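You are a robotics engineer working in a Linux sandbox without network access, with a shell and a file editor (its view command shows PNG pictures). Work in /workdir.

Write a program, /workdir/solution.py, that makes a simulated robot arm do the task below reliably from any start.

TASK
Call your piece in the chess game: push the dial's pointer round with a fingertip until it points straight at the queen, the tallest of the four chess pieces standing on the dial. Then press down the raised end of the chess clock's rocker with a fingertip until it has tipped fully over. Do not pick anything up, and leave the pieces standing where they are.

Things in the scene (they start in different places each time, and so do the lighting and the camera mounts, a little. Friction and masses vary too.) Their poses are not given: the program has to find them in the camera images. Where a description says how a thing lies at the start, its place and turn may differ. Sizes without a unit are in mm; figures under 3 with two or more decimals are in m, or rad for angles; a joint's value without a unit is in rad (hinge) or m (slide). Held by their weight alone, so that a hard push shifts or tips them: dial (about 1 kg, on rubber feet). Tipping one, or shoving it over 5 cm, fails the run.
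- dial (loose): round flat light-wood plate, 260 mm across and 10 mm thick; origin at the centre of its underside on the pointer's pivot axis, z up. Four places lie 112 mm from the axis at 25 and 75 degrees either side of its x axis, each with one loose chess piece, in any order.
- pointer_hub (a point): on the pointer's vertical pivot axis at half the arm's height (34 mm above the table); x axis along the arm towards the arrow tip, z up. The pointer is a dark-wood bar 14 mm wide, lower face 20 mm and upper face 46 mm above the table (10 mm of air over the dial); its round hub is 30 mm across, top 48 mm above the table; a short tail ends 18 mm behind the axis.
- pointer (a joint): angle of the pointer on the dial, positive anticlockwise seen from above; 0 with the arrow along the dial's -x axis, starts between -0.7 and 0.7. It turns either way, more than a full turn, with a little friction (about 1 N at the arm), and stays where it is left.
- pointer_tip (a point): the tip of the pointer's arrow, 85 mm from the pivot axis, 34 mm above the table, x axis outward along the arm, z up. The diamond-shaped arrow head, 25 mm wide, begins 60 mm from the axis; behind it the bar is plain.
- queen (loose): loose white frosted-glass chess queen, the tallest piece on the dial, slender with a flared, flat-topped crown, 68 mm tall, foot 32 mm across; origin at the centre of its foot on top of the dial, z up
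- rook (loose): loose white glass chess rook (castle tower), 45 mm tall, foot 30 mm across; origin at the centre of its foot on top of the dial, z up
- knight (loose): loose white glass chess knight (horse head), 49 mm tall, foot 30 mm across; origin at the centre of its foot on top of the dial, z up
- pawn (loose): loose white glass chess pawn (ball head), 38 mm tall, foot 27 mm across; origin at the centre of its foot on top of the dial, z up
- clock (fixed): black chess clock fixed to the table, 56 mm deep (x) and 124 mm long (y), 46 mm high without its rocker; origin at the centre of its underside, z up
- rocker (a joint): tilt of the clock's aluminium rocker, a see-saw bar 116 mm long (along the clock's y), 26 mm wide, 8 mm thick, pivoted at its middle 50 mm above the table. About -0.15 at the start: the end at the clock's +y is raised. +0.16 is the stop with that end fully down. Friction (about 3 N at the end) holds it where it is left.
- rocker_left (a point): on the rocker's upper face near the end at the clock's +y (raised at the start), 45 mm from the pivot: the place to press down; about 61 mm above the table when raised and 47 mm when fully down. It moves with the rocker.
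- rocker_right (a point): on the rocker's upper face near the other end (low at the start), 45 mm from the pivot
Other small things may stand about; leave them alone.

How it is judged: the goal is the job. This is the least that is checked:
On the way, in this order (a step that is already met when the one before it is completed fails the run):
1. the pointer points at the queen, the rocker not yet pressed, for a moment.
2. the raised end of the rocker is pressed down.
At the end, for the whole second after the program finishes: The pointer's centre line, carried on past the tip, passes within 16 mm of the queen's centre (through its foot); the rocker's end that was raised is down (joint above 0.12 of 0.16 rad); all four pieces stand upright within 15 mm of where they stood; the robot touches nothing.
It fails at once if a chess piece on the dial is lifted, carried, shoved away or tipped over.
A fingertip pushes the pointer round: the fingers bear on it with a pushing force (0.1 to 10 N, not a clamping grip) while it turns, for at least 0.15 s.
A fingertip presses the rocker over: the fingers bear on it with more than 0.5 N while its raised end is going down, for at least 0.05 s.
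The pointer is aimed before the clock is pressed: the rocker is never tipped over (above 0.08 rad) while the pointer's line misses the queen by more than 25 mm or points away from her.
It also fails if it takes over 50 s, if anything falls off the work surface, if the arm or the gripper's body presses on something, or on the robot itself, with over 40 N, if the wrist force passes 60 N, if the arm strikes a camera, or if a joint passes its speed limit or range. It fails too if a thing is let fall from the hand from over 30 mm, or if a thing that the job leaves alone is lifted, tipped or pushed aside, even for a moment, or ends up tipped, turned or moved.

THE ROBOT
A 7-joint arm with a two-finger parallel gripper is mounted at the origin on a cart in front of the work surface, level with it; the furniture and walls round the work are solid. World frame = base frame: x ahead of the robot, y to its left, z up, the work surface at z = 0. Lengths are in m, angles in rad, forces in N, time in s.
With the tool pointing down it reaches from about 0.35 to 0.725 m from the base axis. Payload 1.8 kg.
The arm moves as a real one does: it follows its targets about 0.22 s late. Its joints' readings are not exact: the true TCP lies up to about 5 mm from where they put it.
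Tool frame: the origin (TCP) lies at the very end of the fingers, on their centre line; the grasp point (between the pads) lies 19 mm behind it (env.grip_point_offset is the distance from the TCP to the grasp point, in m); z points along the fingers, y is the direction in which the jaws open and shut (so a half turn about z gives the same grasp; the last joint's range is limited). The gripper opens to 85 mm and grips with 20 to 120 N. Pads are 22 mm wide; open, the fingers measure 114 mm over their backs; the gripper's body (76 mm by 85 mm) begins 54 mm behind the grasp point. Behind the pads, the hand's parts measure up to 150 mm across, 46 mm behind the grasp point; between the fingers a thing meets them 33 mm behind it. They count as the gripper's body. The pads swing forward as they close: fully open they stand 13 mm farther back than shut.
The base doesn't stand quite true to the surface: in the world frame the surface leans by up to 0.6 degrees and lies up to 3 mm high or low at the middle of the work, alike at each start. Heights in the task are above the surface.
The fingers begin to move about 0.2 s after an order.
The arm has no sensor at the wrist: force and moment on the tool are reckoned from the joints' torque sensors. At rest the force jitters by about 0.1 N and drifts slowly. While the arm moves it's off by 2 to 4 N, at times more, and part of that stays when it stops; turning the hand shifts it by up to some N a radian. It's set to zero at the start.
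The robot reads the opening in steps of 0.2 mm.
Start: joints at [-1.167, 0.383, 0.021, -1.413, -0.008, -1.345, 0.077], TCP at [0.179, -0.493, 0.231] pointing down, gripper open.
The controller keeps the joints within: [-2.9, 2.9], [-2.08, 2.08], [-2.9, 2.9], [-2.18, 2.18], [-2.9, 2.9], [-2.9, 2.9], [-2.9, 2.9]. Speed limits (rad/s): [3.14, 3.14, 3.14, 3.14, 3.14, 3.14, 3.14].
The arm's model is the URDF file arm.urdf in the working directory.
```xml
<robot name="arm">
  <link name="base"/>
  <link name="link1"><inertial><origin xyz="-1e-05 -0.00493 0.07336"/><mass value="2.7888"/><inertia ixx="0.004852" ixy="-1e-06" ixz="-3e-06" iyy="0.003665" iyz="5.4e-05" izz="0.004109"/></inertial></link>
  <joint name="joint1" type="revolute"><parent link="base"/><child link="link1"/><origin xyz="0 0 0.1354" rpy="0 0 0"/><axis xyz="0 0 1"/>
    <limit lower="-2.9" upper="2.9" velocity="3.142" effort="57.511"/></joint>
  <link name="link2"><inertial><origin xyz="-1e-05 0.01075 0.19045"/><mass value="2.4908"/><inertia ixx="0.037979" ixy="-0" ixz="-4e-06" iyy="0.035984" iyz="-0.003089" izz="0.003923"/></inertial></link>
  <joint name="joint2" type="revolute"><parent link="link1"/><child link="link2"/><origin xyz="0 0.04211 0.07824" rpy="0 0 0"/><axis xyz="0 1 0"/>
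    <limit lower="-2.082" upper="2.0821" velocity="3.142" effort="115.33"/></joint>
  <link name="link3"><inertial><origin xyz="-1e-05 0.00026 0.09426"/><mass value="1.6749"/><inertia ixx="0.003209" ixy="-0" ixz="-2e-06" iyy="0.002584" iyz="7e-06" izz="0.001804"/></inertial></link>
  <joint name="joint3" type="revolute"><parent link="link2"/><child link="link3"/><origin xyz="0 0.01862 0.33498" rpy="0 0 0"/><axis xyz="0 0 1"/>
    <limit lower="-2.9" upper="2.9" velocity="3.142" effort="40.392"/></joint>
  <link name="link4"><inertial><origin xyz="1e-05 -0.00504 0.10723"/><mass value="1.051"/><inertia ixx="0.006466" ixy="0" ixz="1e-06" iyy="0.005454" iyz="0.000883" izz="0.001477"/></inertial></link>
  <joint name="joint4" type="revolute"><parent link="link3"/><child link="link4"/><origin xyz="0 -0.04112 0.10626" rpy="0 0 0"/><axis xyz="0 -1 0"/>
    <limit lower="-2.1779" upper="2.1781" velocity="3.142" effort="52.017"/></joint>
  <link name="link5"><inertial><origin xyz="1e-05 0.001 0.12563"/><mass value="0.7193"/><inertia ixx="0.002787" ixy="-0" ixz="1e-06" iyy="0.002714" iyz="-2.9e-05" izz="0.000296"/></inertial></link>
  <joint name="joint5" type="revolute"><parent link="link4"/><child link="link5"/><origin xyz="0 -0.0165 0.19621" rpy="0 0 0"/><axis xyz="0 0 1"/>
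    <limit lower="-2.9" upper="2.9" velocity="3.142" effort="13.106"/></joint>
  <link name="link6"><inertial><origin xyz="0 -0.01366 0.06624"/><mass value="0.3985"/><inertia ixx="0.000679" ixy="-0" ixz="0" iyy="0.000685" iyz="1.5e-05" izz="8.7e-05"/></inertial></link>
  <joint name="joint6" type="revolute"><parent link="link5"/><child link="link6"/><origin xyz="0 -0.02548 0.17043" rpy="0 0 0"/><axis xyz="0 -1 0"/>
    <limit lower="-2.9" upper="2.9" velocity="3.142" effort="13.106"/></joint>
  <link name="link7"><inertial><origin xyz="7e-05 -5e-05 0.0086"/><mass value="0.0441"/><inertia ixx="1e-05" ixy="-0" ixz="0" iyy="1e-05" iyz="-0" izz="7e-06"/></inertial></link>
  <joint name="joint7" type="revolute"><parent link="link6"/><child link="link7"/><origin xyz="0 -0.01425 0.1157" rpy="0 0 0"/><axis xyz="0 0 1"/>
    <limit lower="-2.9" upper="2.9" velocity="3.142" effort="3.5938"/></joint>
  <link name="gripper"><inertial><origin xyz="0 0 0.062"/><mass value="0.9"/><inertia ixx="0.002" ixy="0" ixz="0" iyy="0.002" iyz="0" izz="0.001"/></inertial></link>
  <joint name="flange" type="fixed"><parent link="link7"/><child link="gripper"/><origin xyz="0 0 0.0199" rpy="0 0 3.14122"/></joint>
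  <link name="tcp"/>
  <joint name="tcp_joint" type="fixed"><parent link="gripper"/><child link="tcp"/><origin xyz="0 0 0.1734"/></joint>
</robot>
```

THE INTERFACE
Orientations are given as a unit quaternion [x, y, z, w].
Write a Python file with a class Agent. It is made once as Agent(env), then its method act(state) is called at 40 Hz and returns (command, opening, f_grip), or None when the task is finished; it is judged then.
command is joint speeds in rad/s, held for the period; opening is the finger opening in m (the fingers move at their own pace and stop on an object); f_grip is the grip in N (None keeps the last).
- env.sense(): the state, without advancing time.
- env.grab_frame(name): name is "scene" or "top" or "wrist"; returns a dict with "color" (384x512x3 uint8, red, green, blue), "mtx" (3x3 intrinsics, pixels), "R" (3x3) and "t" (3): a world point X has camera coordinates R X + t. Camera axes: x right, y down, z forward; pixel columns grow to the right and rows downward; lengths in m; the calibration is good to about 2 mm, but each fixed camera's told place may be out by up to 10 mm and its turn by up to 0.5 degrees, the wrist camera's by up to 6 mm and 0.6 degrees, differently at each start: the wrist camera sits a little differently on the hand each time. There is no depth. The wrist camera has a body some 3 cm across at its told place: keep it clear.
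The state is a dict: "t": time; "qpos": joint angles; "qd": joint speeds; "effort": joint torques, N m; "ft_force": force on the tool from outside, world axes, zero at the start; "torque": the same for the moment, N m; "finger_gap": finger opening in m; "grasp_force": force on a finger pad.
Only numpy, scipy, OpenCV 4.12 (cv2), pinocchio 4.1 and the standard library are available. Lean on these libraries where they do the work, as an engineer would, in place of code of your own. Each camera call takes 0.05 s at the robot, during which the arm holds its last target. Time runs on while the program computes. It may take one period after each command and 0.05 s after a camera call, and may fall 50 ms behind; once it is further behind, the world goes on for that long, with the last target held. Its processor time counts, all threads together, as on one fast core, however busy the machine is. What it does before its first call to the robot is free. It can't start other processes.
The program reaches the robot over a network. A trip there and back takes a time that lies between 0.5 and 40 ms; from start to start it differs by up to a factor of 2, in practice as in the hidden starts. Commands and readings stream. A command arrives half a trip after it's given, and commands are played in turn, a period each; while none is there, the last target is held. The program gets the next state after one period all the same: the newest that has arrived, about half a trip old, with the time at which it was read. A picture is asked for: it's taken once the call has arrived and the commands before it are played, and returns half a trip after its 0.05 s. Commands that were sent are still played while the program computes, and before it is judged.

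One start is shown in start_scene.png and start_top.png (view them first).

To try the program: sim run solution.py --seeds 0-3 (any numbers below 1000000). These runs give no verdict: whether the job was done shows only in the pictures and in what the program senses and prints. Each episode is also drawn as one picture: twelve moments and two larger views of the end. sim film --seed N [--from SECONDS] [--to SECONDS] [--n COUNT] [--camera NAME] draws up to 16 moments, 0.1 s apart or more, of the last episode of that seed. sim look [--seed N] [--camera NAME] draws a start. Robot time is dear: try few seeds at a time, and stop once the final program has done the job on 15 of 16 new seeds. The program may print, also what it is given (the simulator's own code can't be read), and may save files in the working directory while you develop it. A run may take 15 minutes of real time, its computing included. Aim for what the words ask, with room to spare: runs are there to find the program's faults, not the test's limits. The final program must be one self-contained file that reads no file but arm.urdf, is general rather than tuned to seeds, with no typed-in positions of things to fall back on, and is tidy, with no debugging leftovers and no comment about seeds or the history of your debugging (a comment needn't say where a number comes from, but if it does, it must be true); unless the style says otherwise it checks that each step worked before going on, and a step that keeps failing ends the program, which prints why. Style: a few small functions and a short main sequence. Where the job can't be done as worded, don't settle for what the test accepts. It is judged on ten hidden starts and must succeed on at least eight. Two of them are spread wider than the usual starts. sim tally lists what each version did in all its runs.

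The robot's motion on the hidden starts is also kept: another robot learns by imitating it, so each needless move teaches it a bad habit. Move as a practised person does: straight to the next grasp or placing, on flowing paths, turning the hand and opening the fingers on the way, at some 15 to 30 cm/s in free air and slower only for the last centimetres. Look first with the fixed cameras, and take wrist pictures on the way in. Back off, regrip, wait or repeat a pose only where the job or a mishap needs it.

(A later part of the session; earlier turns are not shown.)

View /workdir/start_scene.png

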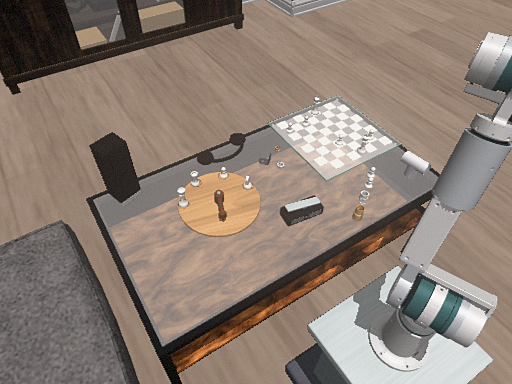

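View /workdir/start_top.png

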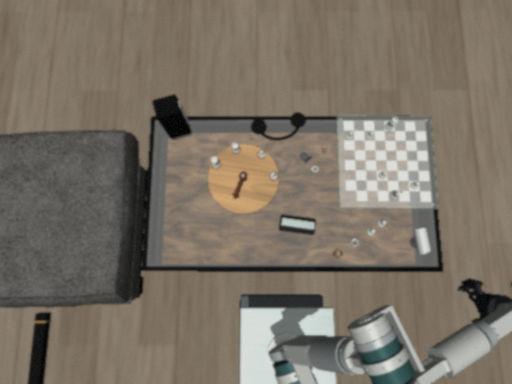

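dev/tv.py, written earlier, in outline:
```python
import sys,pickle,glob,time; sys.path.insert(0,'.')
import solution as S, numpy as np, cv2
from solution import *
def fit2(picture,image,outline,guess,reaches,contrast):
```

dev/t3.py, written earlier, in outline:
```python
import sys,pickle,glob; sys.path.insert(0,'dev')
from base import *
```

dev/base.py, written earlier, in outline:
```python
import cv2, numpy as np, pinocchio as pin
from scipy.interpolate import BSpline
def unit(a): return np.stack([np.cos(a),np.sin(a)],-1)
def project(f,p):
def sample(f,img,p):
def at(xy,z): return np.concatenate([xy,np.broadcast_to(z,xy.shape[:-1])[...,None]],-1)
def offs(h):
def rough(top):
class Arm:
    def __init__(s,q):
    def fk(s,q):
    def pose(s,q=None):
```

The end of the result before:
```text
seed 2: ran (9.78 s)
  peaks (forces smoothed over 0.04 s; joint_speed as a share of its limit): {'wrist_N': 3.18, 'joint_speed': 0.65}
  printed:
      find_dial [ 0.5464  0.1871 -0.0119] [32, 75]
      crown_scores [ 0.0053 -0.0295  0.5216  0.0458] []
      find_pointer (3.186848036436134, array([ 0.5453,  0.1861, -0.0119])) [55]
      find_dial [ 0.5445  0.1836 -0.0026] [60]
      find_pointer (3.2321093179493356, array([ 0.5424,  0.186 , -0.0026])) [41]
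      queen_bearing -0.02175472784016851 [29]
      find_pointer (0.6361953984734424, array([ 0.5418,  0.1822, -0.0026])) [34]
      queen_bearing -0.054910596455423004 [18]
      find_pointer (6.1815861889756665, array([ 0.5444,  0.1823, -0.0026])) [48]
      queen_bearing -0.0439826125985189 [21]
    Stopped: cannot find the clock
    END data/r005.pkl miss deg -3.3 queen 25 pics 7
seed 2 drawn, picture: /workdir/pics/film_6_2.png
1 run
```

```bash
cd /workdir; cat > dev/show.py <<'E'
import sys; sys.path.insert(0,'dev')
from tv import *
from t3 import plot
L=pickle.load(open(sys.argv[1],'rb')); G=L['log']
t=np.array([g[0]['t'] for g in G]); T=np.array([g[1] for g in G]); P=np.array([g[2] for g in G]); F=np.array([g[0]['ft_force'] for g in G])
d=L['end']['dial']; r=lambda X:np.linalg.norm(X[:,:2]-d[:2],axis=1).clip(0,.08)
sp=lambda X:np.r_[0,np.linalg.norm(np.diff(X[:,:3],axis=0),axis=1)/np.maximum(np.diff(t),.02)]
plot([('speed',t,[sp(T),sp(P)]),('z',t,[T[:,2],P[:,2]]),('yaw',t,[T[:,3],P[:,3]]),('r',t,[r(T),r(P)]),('F',t,list(F.T))],'dev/p.png',W=2048,H=170)
im=[cv2.putText(f['color'][...,::-1].copy(),f'{t[min(i,len(t)-1)]:.2f}',(5,20),0,.7,(0,0,255),2) for n,f,i in L['pics'][3:]]+[L['after']['scene']['color'][...,::-1]]
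while len(im)%4: im.append(im[0]*0)
cv2.imwrite('dev/v.png',np.vstack([np.hstack(im[i:i+4]) for i in range(0,len(im),4)]+[cv2.imread('dev/p.png')]))
E
python dev/show.py data/r005.pkl
```

View /workdir/dev/v.png

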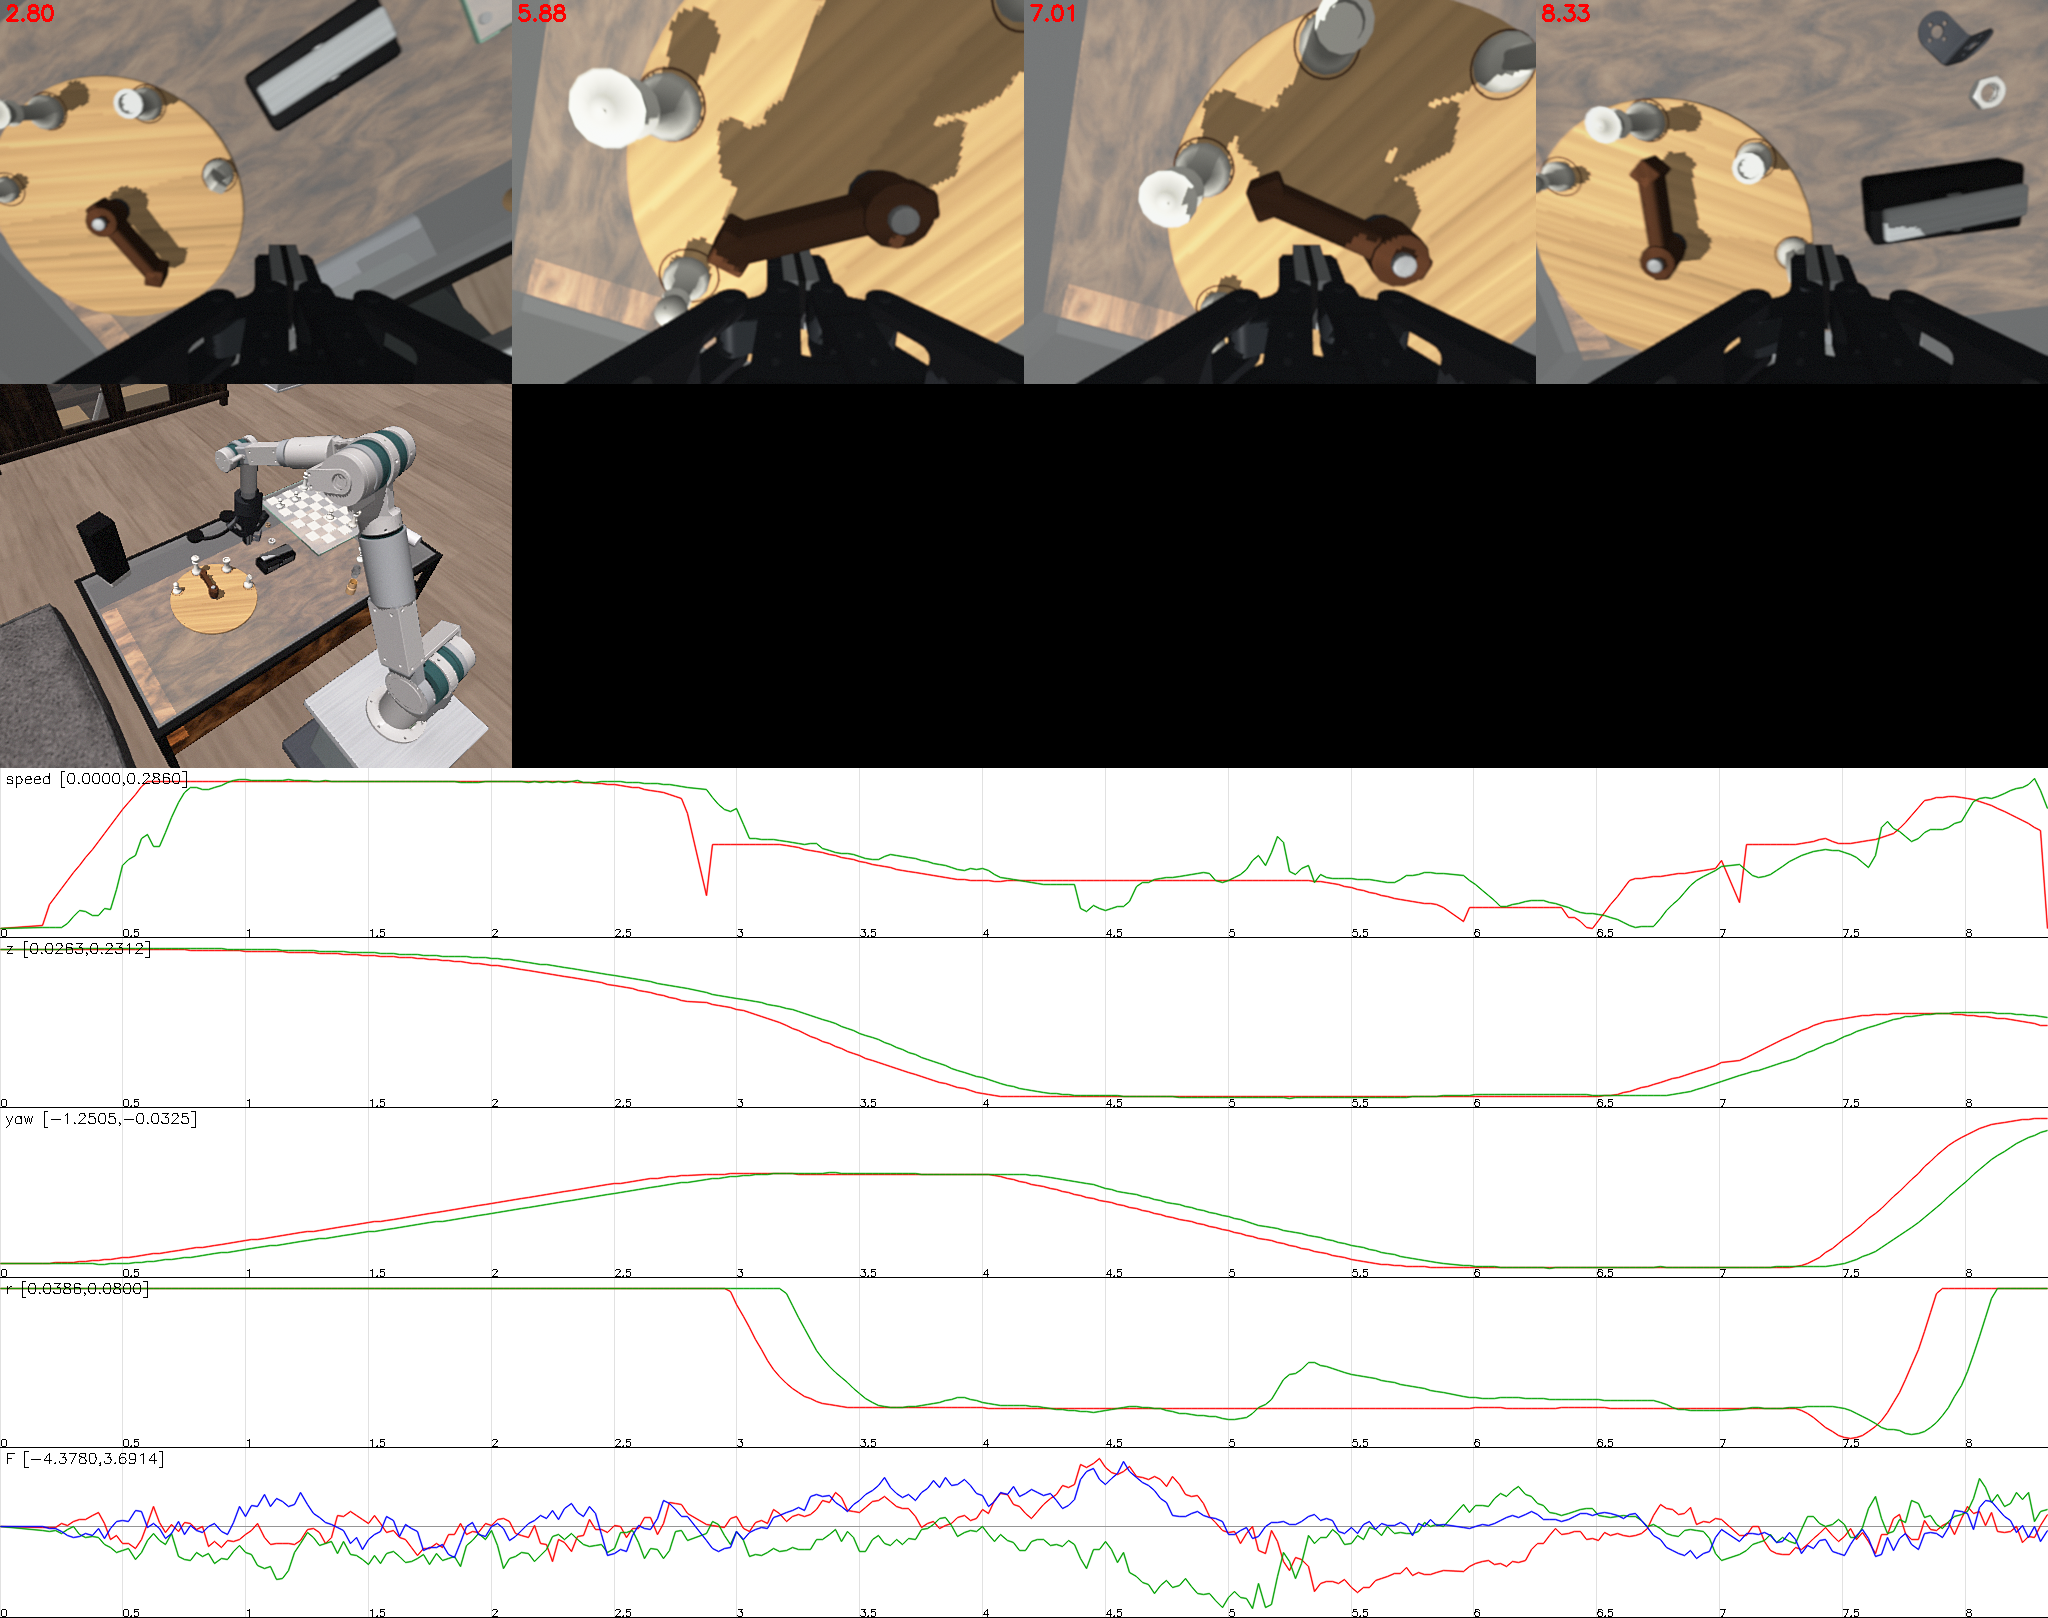

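```bash
cd /workdir; cat > dev/t7.py <<'E'
import sys; sys.path.insert(0,'dev')
from tv import *
from t3 import plot
L=pickle.load(open(sys.argv[1],'rb')); G=[g for g in L['log'] if float(sys.argv[2])<g[0]['t']<float(sys.argv[3])]
t=np.array([g[0]['t'] for g in G]); T=np.array([g[1] for g in G]); P=np.array([g[2] for g in G]); tr=np.array([g[3] for g in G]); V=np.array([g[0]['qd'] for g in G])
Td=np.stack([np.interp(t-.25,t,c) for c in T.T],1)
plot([('err xyz',t,list((P-Td)[:,:3].T))]+[(f'j{j+1} trim, v/50',t,[tr[:,j],V[:,j]/50]) for j in range(6)],'dev/p.png',W=1200,H=150)
I=np.full((1050,700,3),255,np.uint8); d=L['end']['dial']; f=lambda X:np.c_[350-(X[:,1]-d[1])*5000,500-(X[:,0]-d[0])*5000].astype(np.int32)
for X,c in((T,(0,0,255)),(P,(0,150,0))):
    for u in f(X): cv2.circle(I,tuple(map(int,u)),2,c,-1)
cv2.circle(I,(350,500),75,(0,0,0))
cv2.imwrite('dev/v.png',np.hstack([cv2.imread('dev/p.png'),I]))
E
python dev/t7.py data/r005.pkl 3 7.2
```

View /workdir/dev/v.png

```bash
cd /workdir; sim film --seed 2 --from 4.2 --to 5.7 --n 16 --camera wrist
```

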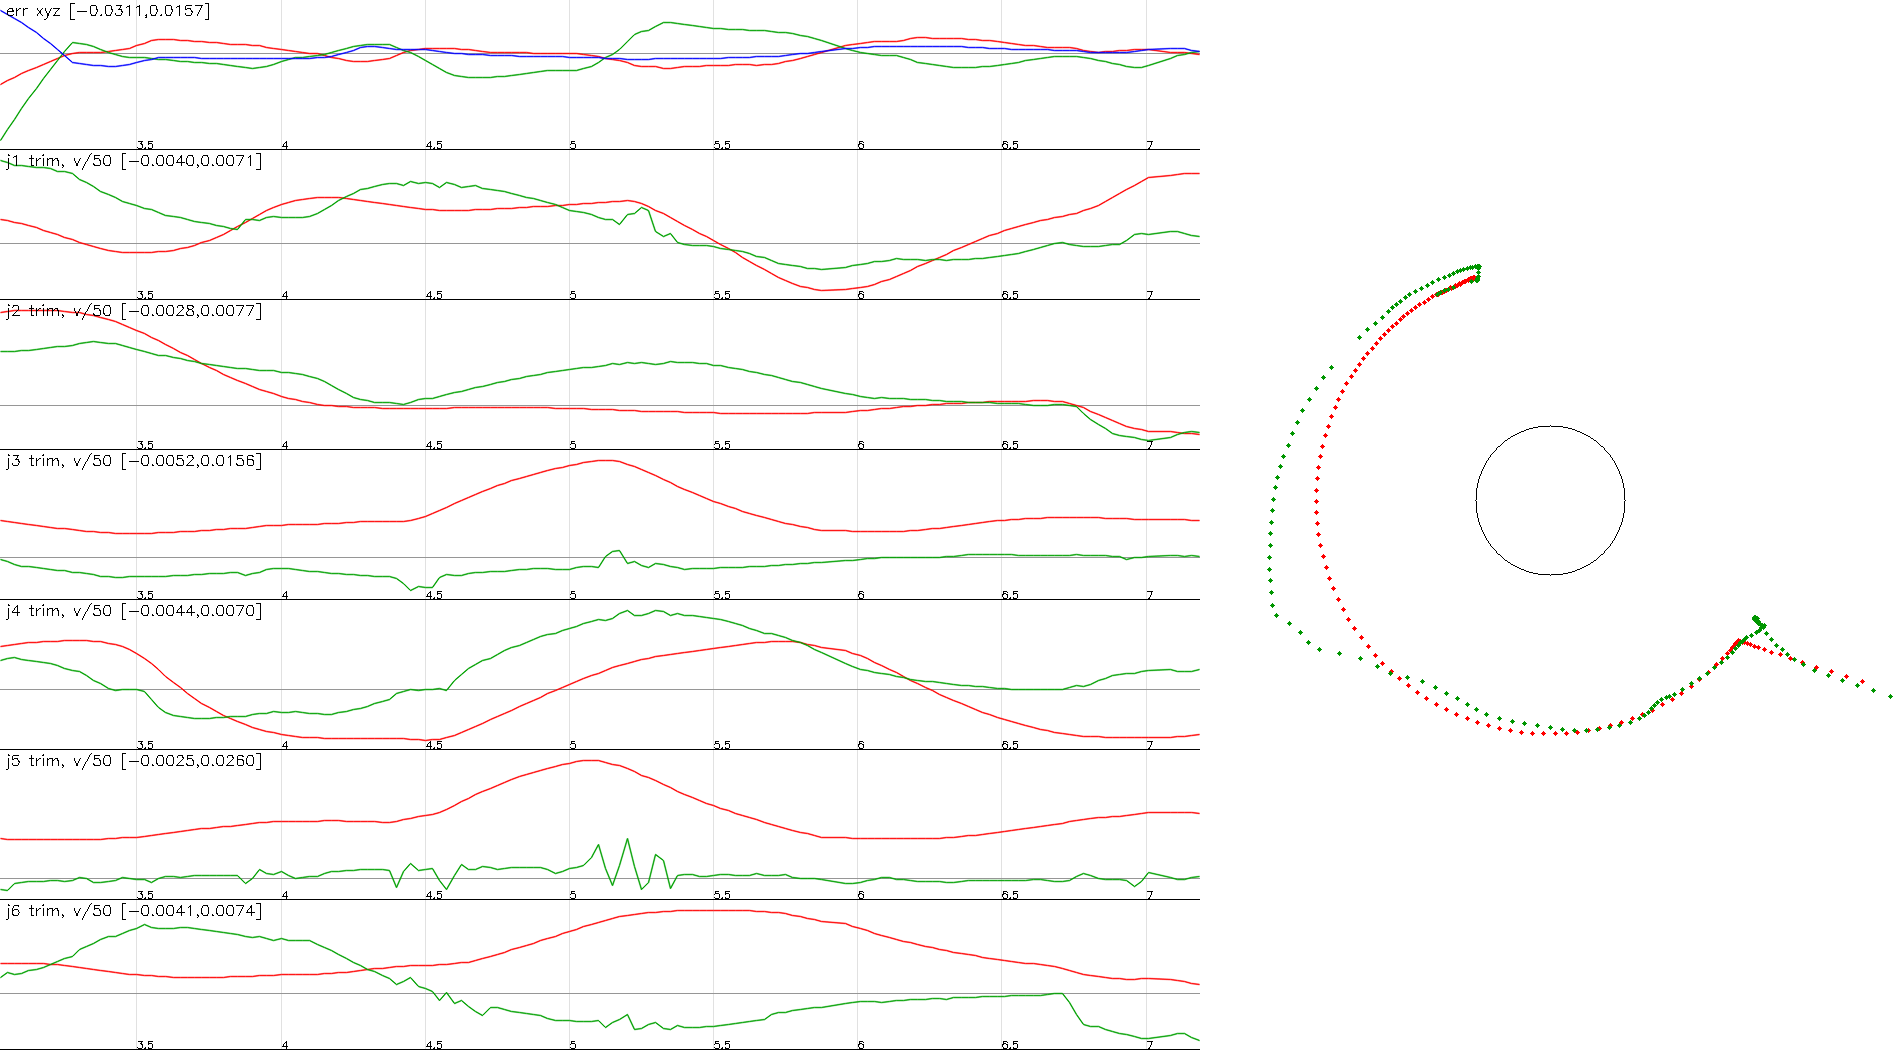

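```text
picture: /workdir/pics/part_0_2.png
```

View /workdir/pics/part_0_2.png

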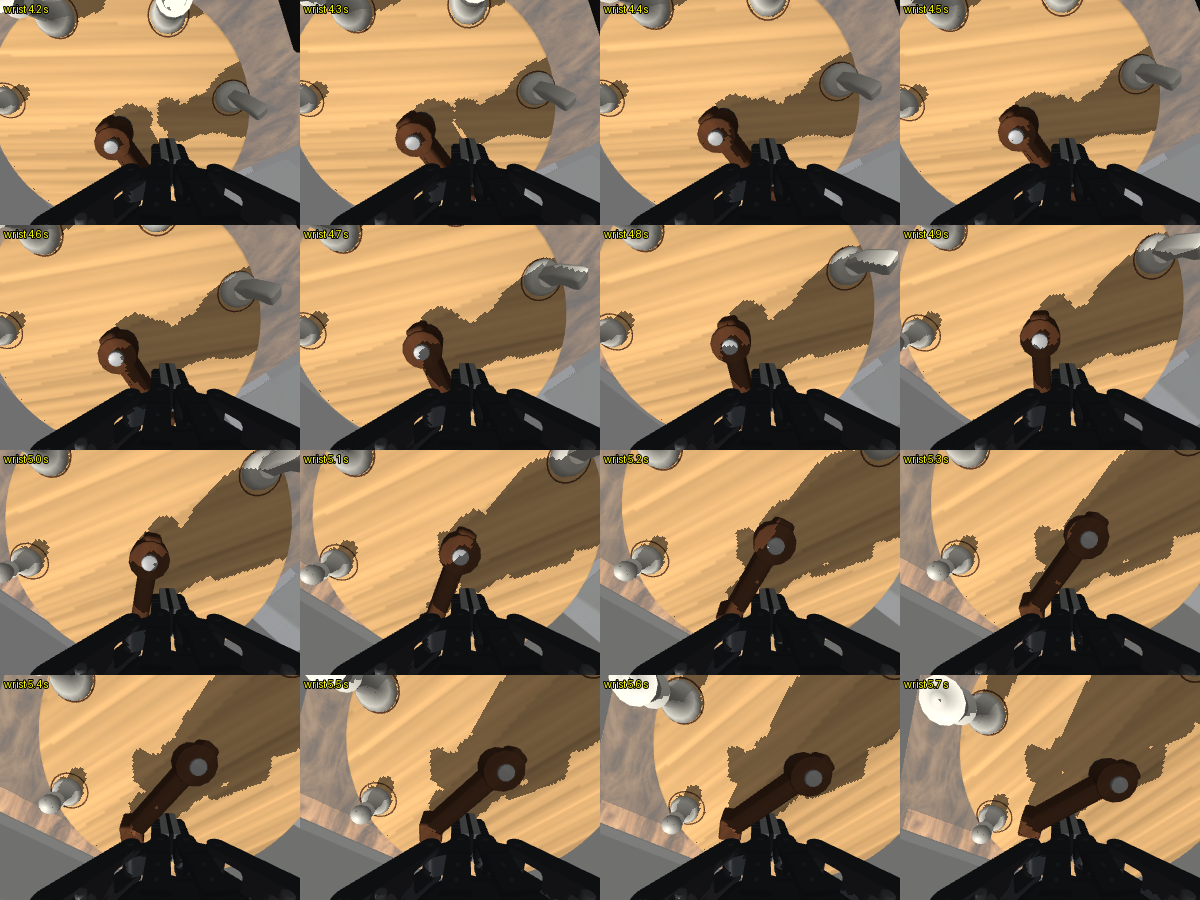

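```bash
cd /workdir; cat > dev/t8.py <<'E'
import sys; sys.path.insert(0,'dev')
from tv import *
import base
L=pickle.load(open(sys.argv[1],'rb')); E=L['end']; pics=[p[1] for p in L['pics']]
a=base.Arm(L['log'][0][0]['qpos']); tic=pin.SE3(pics[2]['R'],pics[2]['t'])*a.fk(a.q); T=[]
for fr in pics[3:7]:
    w=Picture(fr,E['shift']); tool=pin.SE3(fr['R'],fr['t']).inverse()*tic; w.hide(w.project(tool.act(np.array([PAD_HALF,0,0])))+HAND_OUTLINE)
    p=find_pointer(w,E['dial']); print(p,queen_bearing(w,p[1],E['queen']),SUP); 
    try: print('rim',find_dial(w,E['dial'][:2],.01)); DRAW.pop()
    except Failure: DRAW.pop()
    f=dict(fr); f['color']=np.clip(np.nan_to_num(np.stack([w.red*300,w.wood*250,w.light],-1)),0,255).astype(np.uint8); D=list(DRAW)
    T.append(tile(fr,(900,450),gamma=.5)); DRAW.extend(D); T.append(tile(f,(900,450)))
cv2.imwrite('dev/v.png',np.vstack([np.hstack(T[i:i+2]) for i in range(0,8,2)]))
E
python dev/t8.py data/r005.pkl
```

View /workdir/dev/v.png

```text
(np.float64(3.2321093179493356), array([ 0.5424,  0.186 , -0.0026])) -0.0439826125985189 [(41, 8), (9, 2)]
rim [ 0.5445  0.1836 -0.0025]
(np.float64(0.6361953984734424), array([ 0.5418,  0.1822, -0.0026])) -0.0439826125985189 [(34, 6), (5, 2)]
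(np.float64(6.1815861889756665), array([ 0.5444,  0.1823, -0.0026])) -0.03223753561410611 [(48, 5), (22, 3)]
rim [ 0.5433  0.1815 -0.    ]
(np.float64(-0.1090934375199282), array([ 0.54  ,  0.1841, -0.0026])) -0.0439826125985189 [(43, 7), (5, 3)]
rim [ 0.5441  0.1825 -0.0027]
```

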